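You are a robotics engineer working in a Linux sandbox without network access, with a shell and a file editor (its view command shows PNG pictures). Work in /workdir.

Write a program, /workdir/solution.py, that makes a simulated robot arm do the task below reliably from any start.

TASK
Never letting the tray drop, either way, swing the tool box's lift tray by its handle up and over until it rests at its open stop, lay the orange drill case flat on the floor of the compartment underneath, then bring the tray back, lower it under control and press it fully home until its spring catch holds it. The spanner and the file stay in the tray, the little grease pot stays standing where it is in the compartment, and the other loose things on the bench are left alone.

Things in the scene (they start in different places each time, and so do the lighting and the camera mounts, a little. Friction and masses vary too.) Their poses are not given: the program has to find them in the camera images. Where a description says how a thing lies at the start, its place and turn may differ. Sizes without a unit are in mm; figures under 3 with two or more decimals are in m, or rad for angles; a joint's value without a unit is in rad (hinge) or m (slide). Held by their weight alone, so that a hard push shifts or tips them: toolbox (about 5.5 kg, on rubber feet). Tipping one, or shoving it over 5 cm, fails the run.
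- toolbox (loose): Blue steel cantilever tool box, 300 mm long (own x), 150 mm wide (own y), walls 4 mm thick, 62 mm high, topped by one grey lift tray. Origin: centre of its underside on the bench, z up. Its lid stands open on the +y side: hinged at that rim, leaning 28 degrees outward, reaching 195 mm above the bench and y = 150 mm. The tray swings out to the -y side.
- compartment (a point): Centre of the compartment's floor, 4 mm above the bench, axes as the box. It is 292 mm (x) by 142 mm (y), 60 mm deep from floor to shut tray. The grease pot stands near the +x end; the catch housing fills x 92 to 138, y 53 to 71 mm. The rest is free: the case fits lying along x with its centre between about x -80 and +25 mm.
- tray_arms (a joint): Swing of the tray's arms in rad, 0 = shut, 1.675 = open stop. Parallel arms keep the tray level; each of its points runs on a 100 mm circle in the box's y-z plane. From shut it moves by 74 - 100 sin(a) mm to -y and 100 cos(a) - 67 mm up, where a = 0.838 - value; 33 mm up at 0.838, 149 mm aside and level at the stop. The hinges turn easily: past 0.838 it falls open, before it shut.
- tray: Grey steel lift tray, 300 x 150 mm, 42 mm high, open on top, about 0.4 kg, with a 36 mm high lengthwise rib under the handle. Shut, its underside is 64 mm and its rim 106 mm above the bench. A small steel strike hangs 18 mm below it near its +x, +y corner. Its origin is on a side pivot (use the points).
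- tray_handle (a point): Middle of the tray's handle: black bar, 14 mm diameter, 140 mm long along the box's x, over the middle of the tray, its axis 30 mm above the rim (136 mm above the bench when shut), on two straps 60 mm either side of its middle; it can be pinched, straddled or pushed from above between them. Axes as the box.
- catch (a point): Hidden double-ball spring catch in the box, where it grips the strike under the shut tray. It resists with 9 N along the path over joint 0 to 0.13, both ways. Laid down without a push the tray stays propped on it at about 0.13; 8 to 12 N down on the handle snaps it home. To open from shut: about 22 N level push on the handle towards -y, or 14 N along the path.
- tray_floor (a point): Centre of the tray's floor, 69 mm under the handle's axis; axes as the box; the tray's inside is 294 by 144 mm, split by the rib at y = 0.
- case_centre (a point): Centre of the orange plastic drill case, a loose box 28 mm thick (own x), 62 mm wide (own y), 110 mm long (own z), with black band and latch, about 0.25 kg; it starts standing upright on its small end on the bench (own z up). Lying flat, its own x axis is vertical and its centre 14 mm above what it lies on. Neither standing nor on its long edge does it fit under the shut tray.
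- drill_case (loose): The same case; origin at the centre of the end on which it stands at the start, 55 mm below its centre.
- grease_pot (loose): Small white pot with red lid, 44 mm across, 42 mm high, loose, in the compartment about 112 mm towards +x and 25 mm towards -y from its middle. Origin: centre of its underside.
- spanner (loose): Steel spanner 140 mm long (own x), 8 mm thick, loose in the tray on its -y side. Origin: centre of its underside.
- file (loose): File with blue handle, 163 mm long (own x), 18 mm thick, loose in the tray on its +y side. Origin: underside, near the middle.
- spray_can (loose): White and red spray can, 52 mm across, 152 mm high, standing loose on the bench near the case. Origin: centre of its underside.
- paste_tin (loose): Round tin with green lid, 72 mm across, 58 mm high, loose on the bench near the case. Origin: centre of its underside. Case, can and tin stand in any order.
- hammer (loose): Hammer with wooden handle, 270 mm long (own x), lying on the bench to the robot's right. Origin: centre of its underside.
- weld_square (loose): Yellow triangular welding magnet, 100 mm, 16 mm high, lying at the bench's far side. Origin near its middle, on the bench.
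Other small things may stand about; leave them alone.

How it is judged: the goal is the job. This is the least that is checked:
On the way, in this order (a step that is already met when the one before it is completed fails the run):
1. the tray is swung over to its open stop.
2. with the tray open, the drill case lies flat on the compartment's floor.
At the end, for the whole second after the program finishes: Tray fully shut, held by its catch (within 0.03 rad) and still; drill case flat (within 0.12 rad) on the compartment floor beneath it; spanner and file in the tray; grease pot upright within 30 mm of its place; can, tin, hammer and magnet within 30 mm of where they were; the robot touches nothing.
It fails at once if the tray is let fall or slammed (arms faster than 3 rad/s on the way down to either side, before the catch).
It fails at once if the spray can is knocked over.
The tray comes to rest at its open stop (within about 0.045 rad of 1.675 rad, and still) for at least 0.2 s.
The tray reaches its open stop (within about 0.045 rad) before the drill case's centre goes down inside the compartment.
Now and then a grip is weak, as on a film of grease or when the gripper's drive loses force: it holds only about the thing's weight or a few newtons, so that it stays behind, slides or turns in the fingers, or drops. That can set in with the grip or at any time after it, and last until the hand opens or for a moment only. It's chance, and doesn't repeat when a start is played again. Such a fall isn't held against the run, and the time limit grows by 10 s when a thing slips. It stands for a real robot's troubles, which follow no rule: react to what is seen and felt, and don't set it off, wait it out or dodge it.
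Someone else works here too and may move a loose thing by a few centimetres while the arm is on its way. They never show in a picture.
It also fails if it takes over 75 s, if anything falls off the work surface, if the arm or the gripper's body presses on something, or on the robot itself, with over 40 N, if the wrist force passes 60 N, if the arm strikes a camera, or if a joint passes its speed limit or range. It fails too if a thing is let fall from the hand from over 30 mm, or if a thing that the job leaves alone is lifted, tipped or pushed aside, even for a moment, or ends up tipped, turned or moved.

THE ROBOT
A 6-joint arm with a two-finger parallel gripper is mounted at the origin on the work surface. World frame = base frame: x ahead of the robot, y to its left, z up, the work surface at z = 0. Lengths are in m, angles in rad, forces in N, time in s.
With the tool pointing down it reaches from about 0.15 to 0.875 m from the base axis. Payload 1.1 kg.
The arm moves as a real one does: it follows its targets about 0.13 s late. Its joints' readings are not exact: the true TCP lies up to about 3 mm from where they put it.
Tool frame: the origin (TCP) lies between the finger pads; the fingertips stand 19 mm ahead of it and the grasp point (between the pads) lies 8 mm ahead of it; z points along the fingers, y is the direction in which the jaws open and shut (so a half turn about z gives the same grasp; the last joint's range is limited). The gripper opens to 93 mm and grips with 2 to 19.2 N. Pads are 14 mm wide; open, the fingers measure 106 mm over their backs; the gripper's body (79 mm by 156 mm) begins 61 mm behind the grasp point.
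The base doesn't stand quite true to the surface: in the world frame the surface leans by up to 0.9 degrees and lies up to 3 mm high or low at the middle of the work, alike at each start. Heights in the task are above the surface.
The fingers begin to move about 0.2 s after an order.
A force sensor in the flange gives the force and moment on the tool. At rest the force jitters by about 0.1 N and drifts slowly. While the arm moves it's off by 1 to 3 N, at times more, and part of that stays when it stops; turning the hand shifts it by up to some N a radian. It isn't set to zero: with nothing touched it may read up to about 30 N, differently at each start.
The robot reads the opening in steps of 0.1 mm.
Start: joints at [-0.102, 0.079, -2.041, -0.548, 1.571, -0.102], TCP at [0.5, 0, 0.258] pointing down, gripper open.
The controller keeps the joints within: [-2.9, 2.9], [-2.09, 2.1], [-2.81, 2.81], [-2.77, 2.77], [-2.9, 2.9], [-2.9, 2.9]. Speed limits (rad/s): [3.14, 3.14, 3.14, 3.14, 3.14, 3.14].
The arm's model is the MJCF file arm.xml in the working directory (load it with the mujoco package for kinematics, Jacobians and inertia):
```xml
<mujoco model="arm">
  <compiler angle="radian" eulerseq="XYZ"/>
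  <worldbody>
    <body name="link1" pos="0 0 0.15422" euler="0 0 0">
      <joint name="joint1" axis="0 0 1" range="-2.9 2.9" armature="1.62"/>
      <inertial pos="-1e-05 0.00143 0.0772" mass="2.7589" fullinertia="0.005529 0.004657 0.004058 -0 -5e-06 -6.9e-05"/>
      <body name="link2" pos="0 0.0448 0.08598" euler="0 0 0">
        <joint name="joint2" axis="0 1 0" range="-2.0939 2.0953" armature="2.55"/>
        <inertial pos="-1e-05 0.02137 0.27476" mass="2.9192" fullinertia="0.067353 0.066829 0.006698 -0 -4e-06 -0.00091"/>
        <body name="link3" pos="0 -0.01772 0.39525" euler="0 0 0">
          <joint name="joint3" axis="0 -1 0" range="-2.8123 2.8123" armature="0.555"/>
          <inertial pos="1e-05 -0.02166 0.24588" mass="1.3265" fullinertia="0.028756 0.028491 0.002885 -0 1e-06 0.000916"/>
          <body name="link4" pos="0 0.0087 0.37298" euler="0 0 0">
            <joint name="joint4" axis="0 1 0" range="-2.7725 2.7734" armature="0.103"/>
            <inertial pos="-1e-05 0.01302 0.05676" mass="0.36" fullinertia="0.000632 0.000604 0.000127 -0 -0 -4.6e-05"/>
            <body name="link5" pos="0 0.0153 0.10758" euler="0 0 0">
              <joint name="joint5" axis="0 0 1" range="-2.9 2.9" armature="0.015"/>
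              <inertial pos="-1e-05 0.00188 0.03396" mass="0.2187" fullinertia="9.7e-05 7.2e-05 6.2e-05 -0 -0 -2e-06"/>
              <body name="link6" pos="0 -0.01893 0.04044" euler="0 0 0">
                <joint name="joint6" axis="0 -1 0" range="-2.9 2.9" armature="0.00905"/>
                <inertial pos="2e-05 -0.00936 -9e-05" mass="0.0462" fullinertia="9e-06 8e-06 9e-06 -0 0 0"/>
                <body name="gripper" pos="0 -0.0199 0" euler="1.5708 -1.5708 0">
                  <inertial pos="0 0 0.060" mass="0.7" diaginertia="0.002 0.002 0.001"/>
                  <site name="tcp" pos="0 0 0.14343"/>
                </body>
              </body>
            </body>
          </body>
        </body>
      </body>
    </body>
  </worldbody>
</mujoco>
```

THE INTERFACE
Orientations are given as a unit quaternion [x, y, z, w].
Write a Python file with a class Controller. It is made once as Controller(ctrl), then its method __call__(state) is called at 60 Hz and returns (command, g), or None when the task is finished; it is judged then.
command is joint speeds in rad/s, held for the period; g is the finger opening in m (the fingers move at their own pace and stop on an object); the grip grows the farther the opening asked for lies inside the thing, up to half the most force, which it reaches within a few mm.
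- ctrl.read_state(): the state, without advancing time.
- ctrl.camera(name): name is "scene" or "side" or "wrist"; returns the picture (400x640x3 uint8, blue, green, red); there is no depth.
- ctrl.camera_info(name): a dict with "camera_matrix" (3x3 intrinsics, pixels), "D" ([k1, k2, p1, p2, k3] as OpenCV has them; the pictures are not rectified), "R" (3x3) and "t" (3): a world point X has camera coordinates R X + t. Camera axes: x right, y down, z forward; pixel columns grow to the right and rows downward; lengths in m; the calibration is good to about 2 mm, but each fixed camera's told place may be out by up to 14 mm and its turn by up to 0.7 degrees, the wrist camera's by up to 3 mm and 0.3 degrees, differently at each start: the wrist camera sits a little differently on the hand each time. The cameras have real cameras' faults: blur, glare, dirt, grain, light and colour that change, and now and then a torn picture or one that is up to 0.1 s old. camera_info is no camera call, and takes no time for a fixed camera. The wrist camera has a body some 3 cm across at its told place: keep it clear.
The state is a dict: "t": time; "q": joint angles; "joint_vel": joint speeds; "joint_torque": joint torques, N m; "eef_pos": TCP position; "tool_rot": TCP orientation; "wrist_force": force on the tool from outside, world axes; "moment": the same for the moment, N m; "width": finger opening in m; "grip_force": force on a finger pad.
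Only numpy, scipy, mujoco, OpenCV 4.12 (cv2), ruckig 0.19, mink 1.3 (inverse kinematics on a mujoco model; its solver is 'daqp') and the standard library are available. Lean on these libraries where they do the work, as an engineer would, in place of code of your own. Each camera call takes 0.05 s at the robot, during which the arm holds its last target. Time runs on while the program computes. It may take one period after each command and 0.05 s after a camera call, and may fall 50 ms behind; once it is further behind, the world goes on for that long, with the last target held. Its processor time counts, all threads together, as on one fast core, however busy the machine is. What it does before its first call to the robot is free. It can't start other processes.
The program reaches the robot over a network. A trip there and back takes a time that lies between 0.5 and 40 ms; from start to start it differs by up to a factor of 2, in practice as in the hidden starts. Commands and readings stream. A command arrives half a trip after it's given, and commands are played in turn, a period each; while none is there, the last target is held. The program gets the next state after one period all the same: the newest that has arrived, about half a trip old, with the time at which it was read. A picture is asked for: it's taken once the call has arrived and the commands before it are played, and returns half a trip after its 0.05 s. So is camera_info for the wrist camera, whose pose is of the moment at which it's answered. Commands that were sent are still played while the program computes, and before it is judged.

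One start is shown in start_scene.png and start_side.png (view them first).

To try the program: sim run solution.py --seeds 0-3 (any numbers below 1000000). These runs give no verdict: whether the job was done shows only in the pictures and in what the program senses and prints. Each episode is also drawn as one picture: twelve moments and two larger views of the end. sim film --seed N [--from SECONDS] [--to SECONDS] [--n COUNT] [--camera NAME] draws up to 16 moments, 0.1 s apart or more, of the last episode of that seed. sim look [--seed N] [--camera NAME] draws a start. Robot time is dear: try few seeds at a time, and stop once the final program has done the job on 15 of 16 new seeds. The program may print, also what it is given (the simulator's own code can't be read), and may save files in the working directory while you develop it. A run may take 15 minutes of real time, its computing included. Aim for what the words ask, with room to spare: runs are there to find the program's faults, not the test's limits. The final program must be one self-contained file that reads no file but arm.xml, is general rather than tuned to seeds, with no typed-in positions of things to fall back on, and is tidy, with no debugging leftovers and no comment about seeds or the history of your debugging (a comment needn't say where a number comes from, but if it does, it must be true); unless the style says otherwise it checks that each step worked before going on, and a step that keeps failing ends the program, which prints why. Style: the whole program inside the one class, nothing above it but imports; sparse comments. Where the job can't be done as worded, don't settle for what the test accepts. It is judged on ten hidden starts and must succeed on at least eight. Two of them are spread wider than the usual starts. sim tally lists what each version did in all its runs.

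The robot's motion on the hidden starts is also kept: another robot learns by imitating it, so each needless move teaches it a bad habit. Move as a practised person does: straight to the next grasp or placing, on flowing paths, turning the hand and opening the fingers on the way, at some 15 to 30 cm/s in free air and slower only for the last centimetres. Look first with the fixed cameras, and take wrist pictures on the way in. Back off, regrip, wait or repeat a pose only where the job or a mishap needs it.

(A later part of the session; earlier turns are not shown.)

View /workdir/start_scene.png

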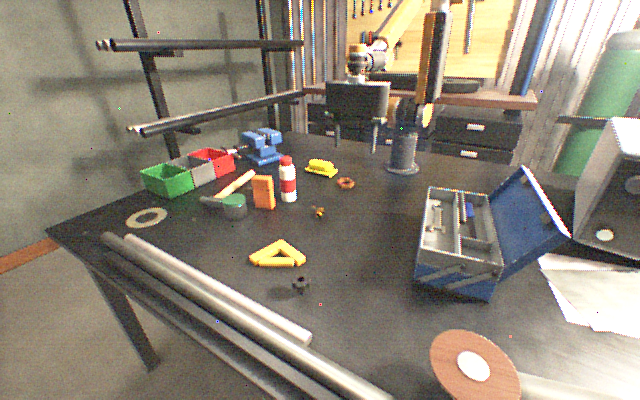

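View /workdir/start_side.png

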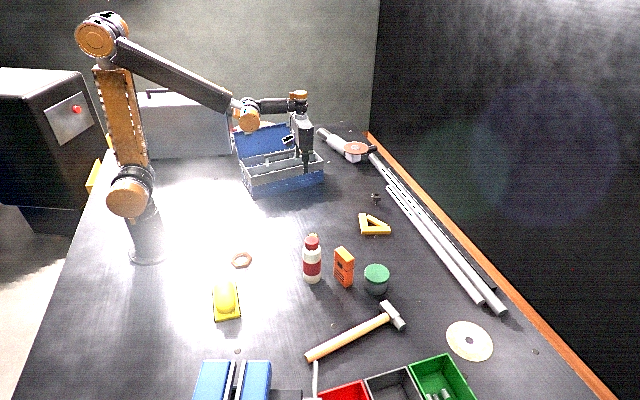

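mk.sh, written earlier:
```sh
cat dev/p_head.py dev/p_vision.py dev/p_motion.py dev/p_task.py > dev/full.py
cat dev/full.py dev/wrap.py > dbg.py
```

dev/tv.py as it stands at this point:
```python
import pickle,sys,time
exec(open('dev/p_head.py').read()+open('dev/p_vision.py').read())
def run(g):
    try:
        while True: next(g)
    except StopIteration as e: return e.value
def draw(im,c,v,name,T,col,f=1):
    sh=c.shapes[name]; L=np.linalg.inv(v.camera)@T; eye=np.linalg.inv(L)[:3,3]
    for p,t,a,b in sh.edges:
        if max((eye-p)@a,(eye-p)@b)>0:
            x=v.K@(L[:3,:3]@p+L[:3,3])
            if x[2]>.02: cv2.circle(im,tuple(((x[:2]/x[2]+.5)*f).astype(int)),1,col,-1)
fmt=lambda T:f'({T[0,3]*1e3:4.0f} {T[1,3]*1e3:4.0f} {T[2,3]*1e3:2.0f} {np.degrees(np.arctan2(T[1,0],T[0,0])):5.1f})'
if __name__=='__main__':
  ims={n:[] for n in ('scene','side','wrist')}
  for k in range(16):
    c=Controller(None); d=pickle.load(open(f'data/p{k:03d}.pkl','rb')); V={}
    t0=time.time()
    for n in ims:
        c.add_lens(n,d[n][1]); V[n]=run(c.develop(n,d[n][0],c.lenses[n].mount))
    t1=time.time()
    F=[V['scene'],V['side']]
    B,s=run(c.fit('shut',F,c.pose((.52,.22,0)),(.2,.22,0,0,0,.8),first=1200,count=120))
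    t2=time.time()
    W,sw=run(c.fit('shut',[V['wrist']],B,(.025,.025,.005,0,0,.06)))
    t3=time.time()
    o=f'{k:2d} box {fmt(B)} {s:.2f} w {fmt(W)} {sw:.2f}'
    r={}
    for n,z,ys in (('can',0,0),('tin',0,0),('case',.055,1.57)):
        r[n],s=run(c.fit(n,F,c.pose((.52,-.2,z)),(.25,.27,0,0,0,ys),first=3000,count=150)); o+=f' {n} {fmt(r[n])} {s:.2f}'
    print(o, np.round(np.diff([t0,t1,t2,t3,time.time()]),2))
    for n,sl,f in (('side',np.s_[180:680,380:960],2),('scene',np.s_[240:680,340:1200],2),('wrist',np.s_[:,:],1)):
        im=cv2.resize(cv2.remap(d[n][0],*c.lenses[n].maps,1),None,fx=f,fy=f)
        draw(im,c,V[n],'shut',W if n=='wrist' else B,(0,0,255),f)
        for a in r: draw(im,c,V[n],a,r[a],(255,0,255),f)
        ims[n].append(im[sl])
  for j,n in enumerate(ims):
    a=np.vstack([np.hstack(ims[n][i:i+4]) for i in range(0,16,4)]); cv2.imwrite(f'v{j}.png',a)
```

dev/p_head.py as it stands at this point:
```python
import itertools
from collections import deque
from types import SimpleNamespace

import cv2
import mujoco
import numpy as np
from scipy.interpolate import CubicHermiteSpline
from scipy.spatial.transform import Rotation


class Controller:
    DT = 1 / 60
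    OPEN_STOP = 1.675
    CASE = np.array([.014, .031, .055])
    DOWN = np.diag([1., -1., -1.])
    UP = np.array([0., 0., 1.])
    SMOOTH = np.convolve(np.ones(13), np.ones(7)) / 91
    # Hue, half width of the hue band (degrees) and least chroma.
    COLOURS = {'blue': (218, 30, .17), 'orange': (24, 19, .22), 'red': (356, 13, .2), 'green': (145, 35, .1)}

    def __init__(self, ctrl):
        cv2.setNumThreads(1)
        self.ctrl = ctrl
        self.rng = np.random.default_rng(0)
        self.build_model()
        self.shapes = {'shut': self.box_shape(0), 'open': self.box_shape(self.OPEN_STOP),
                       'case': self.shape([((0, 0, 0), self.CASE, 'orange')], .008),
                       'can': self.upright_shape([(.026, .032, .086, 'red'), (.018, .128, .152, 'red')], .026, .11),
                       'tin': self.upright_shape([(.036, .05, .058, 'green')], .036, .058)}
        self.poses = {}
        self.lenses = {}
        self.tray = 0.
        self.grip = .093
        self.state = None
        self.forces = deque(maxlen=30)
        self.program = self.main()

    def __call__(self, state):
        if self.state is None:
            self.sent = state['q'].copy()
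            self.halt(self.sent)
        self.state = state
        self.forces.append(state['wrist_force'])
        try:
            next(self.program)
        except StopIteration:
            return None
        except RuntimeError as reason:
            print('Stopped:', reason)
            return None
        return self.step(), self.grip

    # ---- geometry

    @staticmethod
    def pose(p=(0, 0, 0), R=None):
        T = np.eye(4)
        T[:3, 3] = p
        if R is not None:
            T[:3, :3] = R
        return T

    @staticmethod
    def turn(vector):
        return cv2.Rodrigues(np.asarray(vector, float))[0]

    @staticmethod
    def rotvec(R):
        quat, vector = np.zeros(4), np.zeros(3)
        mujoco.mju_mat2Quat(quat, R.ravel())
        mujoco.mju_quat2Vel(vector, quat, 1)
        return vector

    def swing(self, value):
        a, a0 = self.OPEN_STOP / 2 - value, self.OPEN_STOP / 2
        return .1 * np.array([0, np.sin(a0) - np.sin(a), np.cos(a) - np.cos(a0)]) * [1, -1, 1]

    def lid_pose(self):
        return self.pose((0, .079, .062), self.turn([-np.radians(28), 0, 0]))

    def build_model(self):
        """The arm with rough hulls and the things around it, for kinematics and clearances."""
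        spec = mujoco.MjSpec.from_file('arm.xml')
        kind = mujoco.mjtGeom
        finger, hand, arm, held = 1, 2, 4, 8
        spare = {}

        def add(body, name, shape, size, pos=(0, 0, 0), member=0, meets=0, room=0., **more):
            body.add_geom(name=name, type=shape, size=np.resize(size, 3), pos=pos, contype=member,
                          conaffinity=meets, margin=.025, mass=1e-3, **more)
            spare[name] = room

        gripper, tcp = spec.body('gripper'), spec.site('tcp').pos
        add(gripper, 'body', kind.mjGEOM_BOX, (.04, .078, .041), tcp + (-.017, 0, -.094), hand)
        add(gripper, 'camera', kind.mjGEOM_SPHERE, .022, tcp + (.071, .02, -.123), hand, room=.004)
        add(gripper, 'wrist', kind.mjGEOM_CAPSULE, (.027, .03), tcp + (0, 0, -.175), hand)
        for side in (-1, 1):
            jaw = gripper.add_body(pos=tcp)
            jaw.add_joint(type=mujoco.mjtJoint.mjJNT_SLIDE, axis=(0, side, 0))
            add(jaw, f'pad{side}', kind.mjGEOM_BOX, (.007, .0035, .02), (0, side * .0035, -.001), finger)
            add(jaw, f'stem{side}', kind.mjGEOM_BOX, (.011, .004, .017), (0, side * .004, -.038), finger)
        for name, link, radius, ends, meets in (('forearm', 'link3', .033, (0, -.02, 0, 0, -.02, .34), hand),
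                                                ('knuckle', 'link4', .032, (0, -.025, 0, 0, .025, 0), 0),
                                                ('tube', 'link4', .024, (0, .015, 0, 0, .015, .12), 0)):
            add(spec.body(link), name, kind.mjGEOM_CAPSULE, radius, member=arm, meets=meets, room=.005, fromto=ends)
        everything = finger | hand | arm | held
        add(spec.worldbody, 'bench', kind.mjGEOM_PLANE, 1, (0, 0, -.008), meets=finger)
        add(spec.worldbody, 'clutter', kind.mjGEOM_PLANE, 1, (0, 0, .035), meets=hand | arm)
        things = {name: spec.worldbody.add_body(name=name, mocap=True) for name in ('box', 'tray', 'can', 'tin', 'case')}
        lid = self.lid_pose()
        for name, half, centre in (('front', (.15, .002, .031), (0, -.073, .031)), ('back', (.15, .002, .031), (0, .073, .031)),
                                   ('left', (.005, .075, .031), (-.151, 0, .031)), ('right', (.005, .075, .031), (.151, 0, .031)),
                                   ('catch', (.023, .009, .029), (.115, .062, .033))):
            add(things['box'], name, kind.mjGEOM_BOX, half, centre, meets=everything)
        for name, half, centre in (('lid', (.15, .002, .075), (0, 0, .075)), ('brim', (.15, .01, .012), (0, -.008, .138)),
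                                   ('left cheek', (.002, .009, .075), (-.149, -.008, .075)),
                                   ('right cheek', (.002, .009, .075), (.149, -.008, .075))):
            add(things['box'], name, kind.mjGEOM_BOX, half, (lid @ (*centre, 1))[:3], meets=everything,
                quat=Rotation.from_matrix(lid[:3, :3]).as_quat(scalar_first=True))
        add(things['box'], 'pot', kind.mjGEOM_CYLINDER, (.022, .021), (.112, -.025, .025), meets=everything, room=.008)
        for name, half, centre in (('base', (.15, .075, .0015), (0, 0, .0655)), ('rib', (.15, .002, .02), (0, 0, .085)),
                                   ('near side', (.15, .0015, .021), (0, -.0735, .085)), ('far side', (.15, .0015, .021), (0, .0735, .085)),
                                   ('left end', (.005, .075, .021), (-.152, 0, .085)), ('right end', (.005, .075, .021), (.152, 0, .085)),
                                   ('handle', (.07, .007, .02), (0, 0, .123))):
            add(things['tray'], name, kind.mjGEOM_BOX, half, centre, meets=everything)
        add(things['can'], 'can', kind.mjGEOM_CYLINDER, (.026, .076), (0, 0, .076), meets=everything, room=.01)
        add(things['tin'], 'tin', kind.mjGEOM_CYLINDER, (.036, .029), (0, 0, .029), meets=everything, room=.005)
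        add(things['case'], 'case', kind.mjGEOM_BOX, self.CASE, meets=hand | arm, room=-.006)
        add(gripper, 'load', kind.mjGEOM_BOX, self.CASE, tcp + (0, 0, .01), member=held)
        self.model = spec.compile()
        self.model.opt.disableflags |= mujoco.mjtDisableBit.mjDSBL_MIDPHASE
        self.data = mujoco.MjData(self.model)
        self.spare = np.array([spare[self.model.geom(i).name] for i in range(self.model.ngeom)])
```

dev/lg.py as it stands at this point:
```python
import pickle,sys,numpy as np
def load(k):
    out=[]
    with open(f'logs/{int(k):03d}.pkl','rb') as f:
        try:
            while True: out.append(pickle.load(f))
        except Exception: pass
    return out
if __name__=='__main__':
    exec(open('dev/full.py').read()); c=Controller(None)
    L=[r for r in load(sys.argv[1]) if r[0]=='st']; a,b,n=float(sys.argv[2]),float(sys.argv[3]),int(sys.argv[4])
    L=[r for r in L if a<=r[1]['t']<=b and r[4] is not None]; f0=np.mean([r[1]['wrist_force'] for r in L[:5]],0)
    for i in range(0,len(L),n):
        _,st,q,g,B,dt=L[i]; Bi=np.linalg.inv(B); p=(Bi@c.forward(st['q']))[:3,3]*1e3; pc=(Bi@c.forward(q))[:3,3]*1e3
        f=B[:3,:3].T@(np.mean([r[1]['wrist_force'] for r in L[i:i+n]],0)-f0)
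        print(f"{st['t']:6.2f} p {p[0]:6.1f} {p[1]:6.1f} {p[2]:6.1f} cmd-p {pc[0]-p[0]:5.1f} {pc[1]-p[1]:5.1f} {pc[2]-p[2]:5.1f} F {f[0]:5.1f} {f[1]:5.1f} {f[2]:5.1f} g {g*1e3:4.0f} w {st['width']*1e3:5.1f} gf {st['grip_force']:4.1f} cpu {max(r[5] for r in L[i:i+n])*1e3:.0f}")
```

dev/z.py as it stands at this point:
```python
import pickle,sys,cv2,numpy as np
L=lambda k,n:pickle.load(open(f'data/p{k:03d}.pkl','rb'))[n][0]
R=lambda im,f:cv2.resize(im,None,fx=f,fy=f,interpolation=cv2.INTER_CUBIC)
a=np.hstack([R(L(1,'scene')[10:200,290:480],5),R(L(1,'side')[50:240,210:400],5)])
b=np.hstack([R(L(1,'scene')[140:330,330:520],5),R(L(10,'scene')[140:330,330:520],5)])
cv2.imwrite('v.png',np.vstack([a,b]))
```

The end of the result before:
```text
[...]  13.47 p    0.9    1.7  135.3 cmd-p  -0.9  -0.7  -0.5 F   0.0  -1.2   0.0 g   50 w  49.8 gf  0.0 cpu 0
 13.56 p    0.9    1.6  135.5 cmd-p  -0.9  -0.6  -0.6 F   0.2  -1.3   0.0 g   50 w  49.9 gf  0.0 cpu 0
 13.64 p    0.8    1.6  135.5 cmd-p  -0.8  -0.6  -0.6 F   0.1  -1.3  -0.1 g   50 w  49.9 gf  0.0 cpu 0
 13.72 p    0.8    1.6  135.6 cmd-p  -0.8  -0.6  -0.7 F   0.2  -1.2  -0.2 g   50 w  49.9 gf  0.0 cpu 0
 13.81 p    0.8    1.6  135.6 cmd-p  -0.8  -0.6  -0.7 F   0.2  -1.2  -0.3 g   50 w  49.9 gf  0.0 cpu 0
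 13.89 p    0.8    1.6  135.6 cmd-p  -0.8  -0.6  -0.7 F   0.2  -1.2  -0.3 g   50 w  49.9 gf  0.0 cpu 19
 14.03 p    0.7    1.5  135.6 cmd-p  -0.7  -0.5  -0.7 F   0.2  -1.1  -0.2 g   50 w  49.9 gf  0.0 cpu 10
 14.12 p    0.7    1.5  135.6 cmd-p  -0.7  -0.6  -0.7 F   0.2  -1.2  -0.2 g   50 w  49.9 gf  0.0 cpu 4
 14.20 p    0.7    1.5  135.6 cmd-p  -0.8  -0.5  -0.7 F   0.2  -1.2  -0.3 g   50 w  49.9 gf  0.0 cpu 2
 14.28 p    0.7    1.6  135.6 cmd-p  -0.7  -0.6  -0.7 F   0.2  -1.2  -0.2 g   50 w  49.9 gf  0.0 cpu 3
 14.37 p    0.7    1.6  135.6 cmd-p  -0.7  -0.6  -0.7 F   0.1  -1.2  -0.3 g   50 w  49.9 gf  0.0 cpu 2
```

```bash
cd /workdir; python - <<'E'
s=open('dev/p_head.py').read()
s=s.replace("import itertools\n","import itertools\nimport time\n")
s=s.replace("""            next(self.program)
""","""            deadline = time.process_time() + .009
            while next(self.program) == 'busy' and time.process_time() < deadline:
                pass
""")
s=s.replace("""{'shut': self.box_shape(0), 'open': self.box_shape(self.OPEN_STOP),
                       'case'""","""{'case'""")
s=s.replace("        self.poses = {}\n","        self.shapes.update({value: self.box_shape(value) for value in (0, self.PROPPED, self.OPEN_STOP)})\n        self.poses = {}\n")
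s=s.replace("    OPEN_STOP = 1.675\n","    PROPPED, OPEN_STOP = .13, 1.675\n")
s=s.replace("self.tray = 0.","self.tray = 0")
s=s.replace("return .1 * np.array([0, np.sin(a0) - np.sin(a), np.cos(a) - np.cos(a0)]) * [1, -1, 1]","return .1 * np.array([0, np.sin(a) - np.sin(a0), np.cos(a) - np.cos(a0)])")
open('dev/p_head.py','w').write(s)
import re
v=open('dev/p_vision.py').read()
v=re.sub(r"yield\n","yield 'busy'\n",v); open('dev/p_vision.py','w').write(v)
v=open('dev/p_motion.py').read()
v=v.replace("                    break\n            yield\n","                    break\n            yield 'busy'\n")
v+='''    def travel(self, goal=None, within=0.):
        """Wait until the hand is near goal or the path ends. Stops and returns False on a bump."""
        while self.moving() and (goal is None or np.linalg.norm(self.hand()[:3, 3] - goal[:3, 3]) > within):
            if np.linalg.norm(self.force() - np.median(self.forces, axis=0)) > 12:
                self.halt()
                return False
            yield
        return True

    def back_off(self, distance):
        start = self.forward(self.lead)
        away = self.UP - start[:3, 2]
        self.follow(self.line(self.lead, self.pose(distance * away / np.linalg.norm(away)) @ start, .15, .22))

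'''
open('dev/p_motion.py','w').write(v)
E
cat > dev/p_task.py <<'E'
    # ---- the job

    def main(self):
        yield from self.survey()
        yield from self.move_tray(self.OPEN_STOP)
        yield from self.stow_case()
        yield from self.move_tray(0)

    def fixed_views(self):
        return [(yield from self.look('scene')), (yield from self.look('side'))]

    def survey(self):
        for name in ('scene', 'side', 'wrist'):
            self.add_lens(name, self.ctrl.camera_info(name))
        wrist = self.lenses['wrist']
        wrist.mount = np.linalg.inv(self.forward(self.ctrl.read_state()['q'])) @ wrist.mount
        for _ in range(3):
            views = yield from self.fixed_views()
            box, score = yield from self.fit(0, views, self.pose((.52, .17, 0)), (.22, .3, 0, 0, 0, .8), count=120, first=1500)
            if score > 1.5:
                break
        else:
            raise RuntimeError('the tool box was not found')
        view = yield from self.look('wrist')
        near, score = yield from self.fit(0, [view], box, (.03, .03, .008, 0, 0, .05), first=500)
        self.poses['box'] = box = near if score > .6 else box
        # The box serves as a landmark that brings the fixed cameras into line with the hand.
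        for view in views:
            told, _ = yield from self.fit(0, [view], box, (.04, .04, 0, 0, 0, 0), 5, 60, 150)
            view.camera = self.lenses[view.name].mount = self.pose(box[:3, 3] - told[:3, 3]) @ view.camera
        for name, height, yaw in (('can', 0, 0), ('tin', 0, 0), ('case', self.CASE[2], np.pi / 2)):
            guess = self.pose((.52, -.25, box[2, 3] + height))
            self.poses[name], _ = yield from self.fit(name, views, guess, (.25, .3, 0, 0, 0, yaw), 6, 150, 3000)

    # ---- the tray

    def handle_grasp(self):
        return self.poses['box'] @ self.pose(self.swing(self.tray) + (0, 0, .129), self.DOWN)

    def move_tray(self, goal):
        for _ in range(5):
            arrived = (yield from self.take_handle()) and (yield from self.swing_tray(goal))
            self.grip = .06
            views = (yield from self.fixed_views()) if arrived and goal else None
            until = self.state['t'] + .8
            while self.state['width'] < .03 and self.state['t'] < until:
                yield
            if views:
                self.back_off(.06)
                yield from self.find_things(views)
                yield from self.find_tray(views, (0, self.OPEN_STOP))
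            else:
                self.back_off(.09)
                yield from self.travel()
                yield from self.find_tray([(yield from self.look('wrist')), *(yield from self.fixed_views())])
            if self.tray == goal:
                return
        raise RuntimeError('the tray would not go to its ' + ('open stop' if goal else 'catch'))

    def find_tray(self, views, values=(0, PROPPED, OPEN_STOP)):
        scores = {}
        for value in values:
            _, scores[value] = yield from self.fit(value, views, self.poses['box'], (.005, .004, .003, 0, 0, .01), 3, 40)
        self.tray = max(scores, key=scores.get)

    def take_handle(self, check=None):
        self.grip = .06
        grasp = self.handle_grasp()
        above, hover = (self.pose(height * self.UP) @ grasp for height in (.085, .045))
        if not self.path or self.arriving is None:
            path = yield from self.arc(self.lead, self.reach(above), self.heading(), self.UP, .06, end_speed=.12)
            self.follow(path, self.line(path[-1][0], hover, .08))
        if not (yield from self.travel(above, .012)):
            return False
        for _ in range(3):
            view = yield from self.look('wrist')
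            box, score = yield from self.fit(self.tray, [view], self.poses['box'], (.012, .012, .005, 0, 0, .03), 5, 150)
            if score > .9:
                break
            views = [view, *(yield from self.fixed_views())]
            self.poses['box'], _ = yield from self.fit(self.tray, views, self.poses['box'], (.07, .07, 0, 0, 0, .3), first=800)
        if score > .9:
            self.poses['box'] = box
        grasp = self.handle_grasp()
        hover = self.pose(.04 * self.UP) @ grasp
        aside = np.linalg.norm((self.forward(self.lead) - hover)[:2, 3]) > .008
        path = self.line(self.lead, hover, .12) if aside else [(self.lead, 0)]
        self.follow(path, self.line(path[-1][0], grasp, .12, .07))
        if not (yield from self.travel(grasp, .008)):
            return False
        self.grip = 0.
        yield from self.pause(.15)
        self.tare = self.force(8)
        across = self.poses['box'][:3, 1]
        until = self.state['t'] + 2
        while self.state['t'] < until and self.state['width'] > .009:
            yield
            if self.state['grip_force'] > 1:
                if self.state['width'] < .0155:
                    self.shift(across * ((self.hand() - self.forward(self.lead))[:3, 3] @ across))
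                    return True
                self.shift(across * np.clip((self.force() - self.tare) @ across, -8, 8) * .0015 * self.DT)
        return False

    def swing_tray(self, goal):
        start = self.tray
        box = self.poses['box']
        box[:3, 3] += box[:3, 1] * ((self.hand() - self.handle_grasp())[:3, 3] @ box[:3, 1])
        base = self.pose(-box[:3, :3] @ self.swing(start)) @ self.forward(self.lead)
        middle = self.OPEN_STOP / 2

        def value(q):
            aside = (self.forward(q) - base)[:3, 3] @ box[:3, 1]
            return middle - np.arcsin(np.clip(aside / .1 + np.sin(middle), -1, 1))

        def head_for(end, begin):
            values = np.linspace(begin, end + (.07 if end else -.09), 36)[1:]
            speeds = np.interp(values, [0, .16, .45, 1.3, 1.62, 1.675], [.03, .045, .16, .16, .035, .025])
            if end < begin:
                speeds[values > middle] = .15
            else:
                speeds[values < middle] = np.interp(values[values < middle], [.1, .4], [.06, .16])
            # The arm's lag cuts the curve short, the more so the faster it goes.
            poses = [self.pose(box[:3, :3] @ (self.swing(v) + .05 * s * s * self.radial(v))) @ base for v, s in zip(values, speeds)]
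            path = self.trace(self.lead, poses, speeds)
            if path is None:
                raise RuntimeError("the tray's path is out of reach")
            self.follow(path)

        end = goal
        head_for(end, start)
        while self.moving():
            yield
            now, width = value(self.state['q']), self.state['width']
            force = box[:3, :3].T @ (self.force(5) - self.tare)
            outward = self.radial(now)
            resistance = force @ np.cross([1, 0, 0], outward) * (-1 if end else 1)
            pull = force @ outward
            give = box[:3, :3] @ outward * np.sign(pull) * max(0, abs(pull) - 4) * .0004 * self.DT
            self.shift(give)
            base[:3, 3] += give * [0, 0, 1]
            if width < .007 or np.linalg.norm(force) > 38:
                break
            if width > .026 and (now < middle) == (end > middle):
                end = self.OPEN_STOP - end
                head_for(end, value(self.lead))
            elif abs(now - end) < .035 and resistance > (2.5 if end else 8):
                break
        self.halt(self.state['q'] + .3 * (self.sent - self.state['q']))
        return end == goal and abs(value(self.state['q']) - goal) < .08 and .007 < self.state['width'] < .026

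    def radial(self, value):
        return np.array([0, np.sin(self.OPEN_STOP / 2 - value), np.cos(self.OPEN_STOP / 2 - value)])

    # ---- the case

    def find_things(self, views):
        for name, yaw in (('can', 0), ('tin', 0), ('case', .8)):
            _, before = yield from self.fit(name, views, self.poses[name], (.002, .002, 0, 0, 0, 0), 1, 12)
            found, score = yield from self.fit(name, views, self.poses[name], (.06, .06, 0, 0, 0, yaw), 5, 80, 400 if yaw else 150)
            if score > max(before + .03, .12):
                self.poses[name] = found

    def grasp_pose(self, case, jaw, lean, rise):
        """Jaws across the case's width (near the direction jaw), leaning about that axis."""
        y = case[:3, 1] * np.sign(case[:3, 1] @ jaw)
        down = y * y[2] - self.UP
        z = self.turn(y * lean) @ down / np.linalg.norm(down)
        face, length = case[:3, 0], case[:3, 2]
        point = case[:3, 3] - .005 * face * np.clip(2 * face @ z, -1, 1) - rise * length * np.sign(length @ z)
        return self.pose(point - .008 * z, np.column_stack([np.cross(y, z), y, z]))

    def laying(self, load, side, lean):
        """Hand poses that lay the held case across the compartment, and the angle through which the case
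        turns between the pads from when its low edge meets the floor until it is flat."""
        R = self.turn([lean, 0, 0]) @ self.turn([0, 0, side * np.pi / 2]) @ self.DOWN
        length = R @ load[:3, 2]
        pitch = (np.arctan2(length[2], length[1]) + np.pi / 2) % np.pi - np.pi / 2
        pivot = np.array([0, 0, .004])
        offset = R @ (load[:3, 3] - pivot)
        poses = []
        for angle in np.linspace(pitch, 0, 7):
            c, s = np.cos(angle), abs(np.sin(angle))
            back = min(.055 - .055 * c + .014 * s, .063 - .055 * c - .014 * s)
            centre = np.array([-.03, -np.sign(pitch) * back, .004 + .055 * s + .014 * c])
            poses.append(self.poses['box'] @ self.pose(centre - self.turn([angle - pitch, 0, 0]) @ offset - R @ pivot, R))
        return poses, abs(pitch)

    def plan_laying(self, load, q, sides=(-1, 1)):
        options = []
        for side, lean in itertools.product(sides, np.radians(np.arange(-20, 21, 5))):
            poses, pitch = self.laying(load, side, lean)
            spin = np.linalg.norm(self.rotvec(poses[0][:3, :3] @ self.forward(q)[:3, :3].T))
            options.append((pitch + 4 * max(0, pitch - .85) + .1 * spin, side, lean, poses, pitch))
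        best = None
        for cost, side, lean, poses, pitch in sorted(options, key=lambda option: option[0]):
            if best and cost > best.cost:
                break
            qs = [self.inverse(poses[0]), self.inverse(poses[-1])]
            if not any(q is None for q in qs):
                room = self.clearance(qs, .078)
                cost += 100 * max(0, .009 - room) + .15 * abs(qs[0] - q).max()
                if best is None or cost < best.cost:
                    best = SimpleNamespace(cost=cost, side=side, lean=lean, poses=poses, pitch=pitch, room=room)
        return best

    def rate_grasp(self, jaw, lean, rise):
        case = self.poses['case']
        grasp = self.grasp_pose(case, jaw, lean, rise)
        qs = [self.inverse(grasp)]
        for back in (.045, .085):
            qs.append(None if qs[-1] is None else self.inverse(grasp @ self.pose((0, 0, -back)), qs[-1]))
        if qs[-1] is None:
            return None
        room = self.clearance(qs, .088)
        cost = 100 * max(0, .006 - room) + 25 * max(0, .02 - room) + 8 * rise + .15 * abs(qs[0] - self.lead).max()
        return SimpleNamespace(cost=cost, room=room, grasp=grasp, qs=qs, style=(jaw, lean, rise), load=np.linalg.inv(grasp) @ case)

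    def plan_grasp(self):
        case = self.poses['case']
        options = []
        for sign, lean, rise in itertools.product((-1, 1), np.radians(np.arange(-70, 71, 10)), (0, .015)):
            option = self.rate_grasp(sign * case[:3, 1], lean, rise)
            if option and option.room > -.004:
                pitch = abs(np.arcsin(option.load[2, 2]))
                option.bound = option.cost + max(0, pitch - .3)
                options.append(option)
            yield 'busy'
        best = None
        for option in sorted(options, key=lambda option: option.bound):
            if best and option.bound > best.cost - .35:
                break
            option.laying = self.plan_laying(option.load, option.qs[0])
            yield 'busy'
            if option.laying:
                option.cost += option.laying.cost
                if best is None or option.cost < best.cost:
                    best = option
        return best

E
cat > dev/tp.py <<'E'
import pickle,sys,time
exec(open('dev/full.py').read())
def run(g):
    try:
        while True: next(g)
    except StopIteration as e: return e.value
class Fake:
    def __init__(s,k): s.d=pickle.load(open(f'data/p{k:03d}.pkl','rb'))
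    def read_state(s): return s.d['st']
    def camera(s,n): return s.d[n][0]
    def camera_info(s,n): return s.d[n][1]
fmt=lambda T:f'({T[0,3]*1e3:4.0f} {T[1,3]*1e3:4.0f} {np.degrees(np.arctan2(T[1,0],T[0,0])):4.0f})'
for k in range(16):
    f=Fake(k); c=Controller(f); c.state=f.read_state(); t=time.time(); run(c.survey()); t1=time.time()
    c.tray=c.OPEN_STOP; c.halt(c.inverse(c.handle_grasp()))
    p=run(c.plan_grasp()); t2=time.time()
    print(k,*[n+fmt(c.poses[n]) for n in c.poses],f'{t1-t:.2f} {t2-t1:.2f}',end=' ')
    if p: print(f'z={np.round(p.grasp[:3,2],2)} cam={p.grasp[0,0]:.1f} rise={p.style[2]} room={p.room*1e3:.0f} | lean={np.degrees(p.laying.lean):.0f} pitch={np.degrees(p.laying.pitch):.0f} room={p.laying.room*1e3:.0f} cost {p.cost:.2f}')
    else: print(None)
E
sh dev/mk.sh; OPENBLAS_NUM_THREADS=1 python dev/tp.py
```

```text
0 box( 563  187  -16) can( 607 -260    0) tin( 510 -342    0) case( 439 -167   -7) 0.36 0.10 z=[ 0.64 -0.08 -0.77] cam=0.8 rise=0 room=18 | lean=15 pitch=35 room=11 cost 1.45
1 box( 555  133   16) can( 653 -273    0) tin( 546 -362    0) case( 522 -253  -12) 0.36 0.06 z=[ 0.63 -0.13 -0.77] cam=0.7 rise=0 room=21 | lean=15 pitch=35 room=11 cost 1.20
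2 box( 536  216  -13) can( 460 -214    0) tin( 527 -371    0) case( 600 -232  -31) 0.37 0.08 z=[-0.55  0.33 -0.77] cam=0.7 rise=0 room=19 | lean=-10 pitch=40 room=10 cost 1.36
3 box( 530   30    3) can( 631 -212    0) tin( 424 -222    0) case( 521 -264   -4) 0.35 0.24 z=[ 0.5  -0.03 -0.87] cam=-0.9 rise=0.015 room=5 | lean=0 pitch=60 room=11 cost 3.19
4 box( 567  105  -14) can( 523 -326    0) tin( 447 -245    0) case( 606 -343  -14) 0.36 0.09 z=[-0.49  0.12 -0.87] cam=0.8 rise=0 room=15 | lean=-10 pitch=50 room=9 cost 1.75
5 box( 491  252   -7) can( 663 -265    0) tin( 495 -282    0) case( 492 -503  -26) 0.38 0.07 z=[ 0.58 -0.28 -0.77] cam=0.7 rise=0 room=19 | lean=15 pitch=35 room=11 cost 1.31
6 box( 503  191   -4) can( 603 -236    0) tin( 591 -345    0) case( 517 -179   -7) 0.34 0.06 z=[ 0.64 -0.08 -0.77] cam=0.8 rise=0 room=19 | lean=15 pitch=35 room=11 cost 1.33
7 box( 534  207   -9) can( 471 -235    0) tin( 558 -377    0) case( 657 -195   29) 0.39 0.14 z=[-0.67 -0.37 -0.64] cam=0.6 rise=0 room=16 | lean=0 pitch=40 room=10 cost 1.30
8 box( 554  206   10) can( 422 -249    0) tin( 618 -266    0) case( 555 -412    1) 0.39 0.14 z=[ 0.64  0.02 -0.77] cam=0.8 rise=0 room=19 | lean=15 pitch=35 room=11 cost 1.28
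9 box( 517  140   10) can( 657 -383    0) tin( 468 -226    0) case( 655 -270   12) 0.35 0.07 z=[-0.63 -0.13 -0.77] cam=-0.7 rise=0 room=19 | lean=15 pitch=35 room=11 cost 1.46
10 box( 567  144  -11) can( 442 -230    0) tin( 609 -231    0) case( 539 -355   69) 0.33 0.05 z=[ 0.27  0.72 -0.64] cam=-0.2 rise=0 room=21 | lean=-10 pitch=30 room=10 cost 0.92
11 box( 529  184  -16) can( 623 -392    0) tin( 417 -240    0) case( 524 -342    7) 0.37 0.10 z=[ 0.76  0.09 -0.64] cam=-0.6 rise=0 room=16 | lean=-10 pitch=30 room=10 cost 1.28
12 box( 452  281  -10) can( 573 -335    0) tin( 627 -221    0) case( 567 -175  -10) 0.37 0.10 z=[ 0.63 -0.11 -0.77] cam=0.8 rise=0 room=19 | lean=15 pitch=35 room=11 cost 1.35
13 box( 562  117   -8) can( 678 -206    0) tin( 452 -288    0) case( 608 -274    8) 0.38 0.11 z=[ 0.64  0.09 -0.77] cam=0.8 rise=0 room=23 | lean=15 pitch=35 room=11 cost 1.31
14 box( 569   16   13) can( 613 -238    0) tin( 642 -547    0) case( 397 -216   -7) 0.39 0.06 z=[ 0.64 -0.08 -0.77] cam=0.8 rise=0 room=19 | lean=15 pitch=35 room=11 cost 1.29
15 box( 507  115  -15) can( 622 -240    0) tin( 520 -302    0) case( 418 -368   27) 0.35 0.05 z=[ 0.68  0.35 -0.64] cam=-0.6 rise=0 room=23 | lean=-10 pitch=30 room=10 cost 1.07
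```

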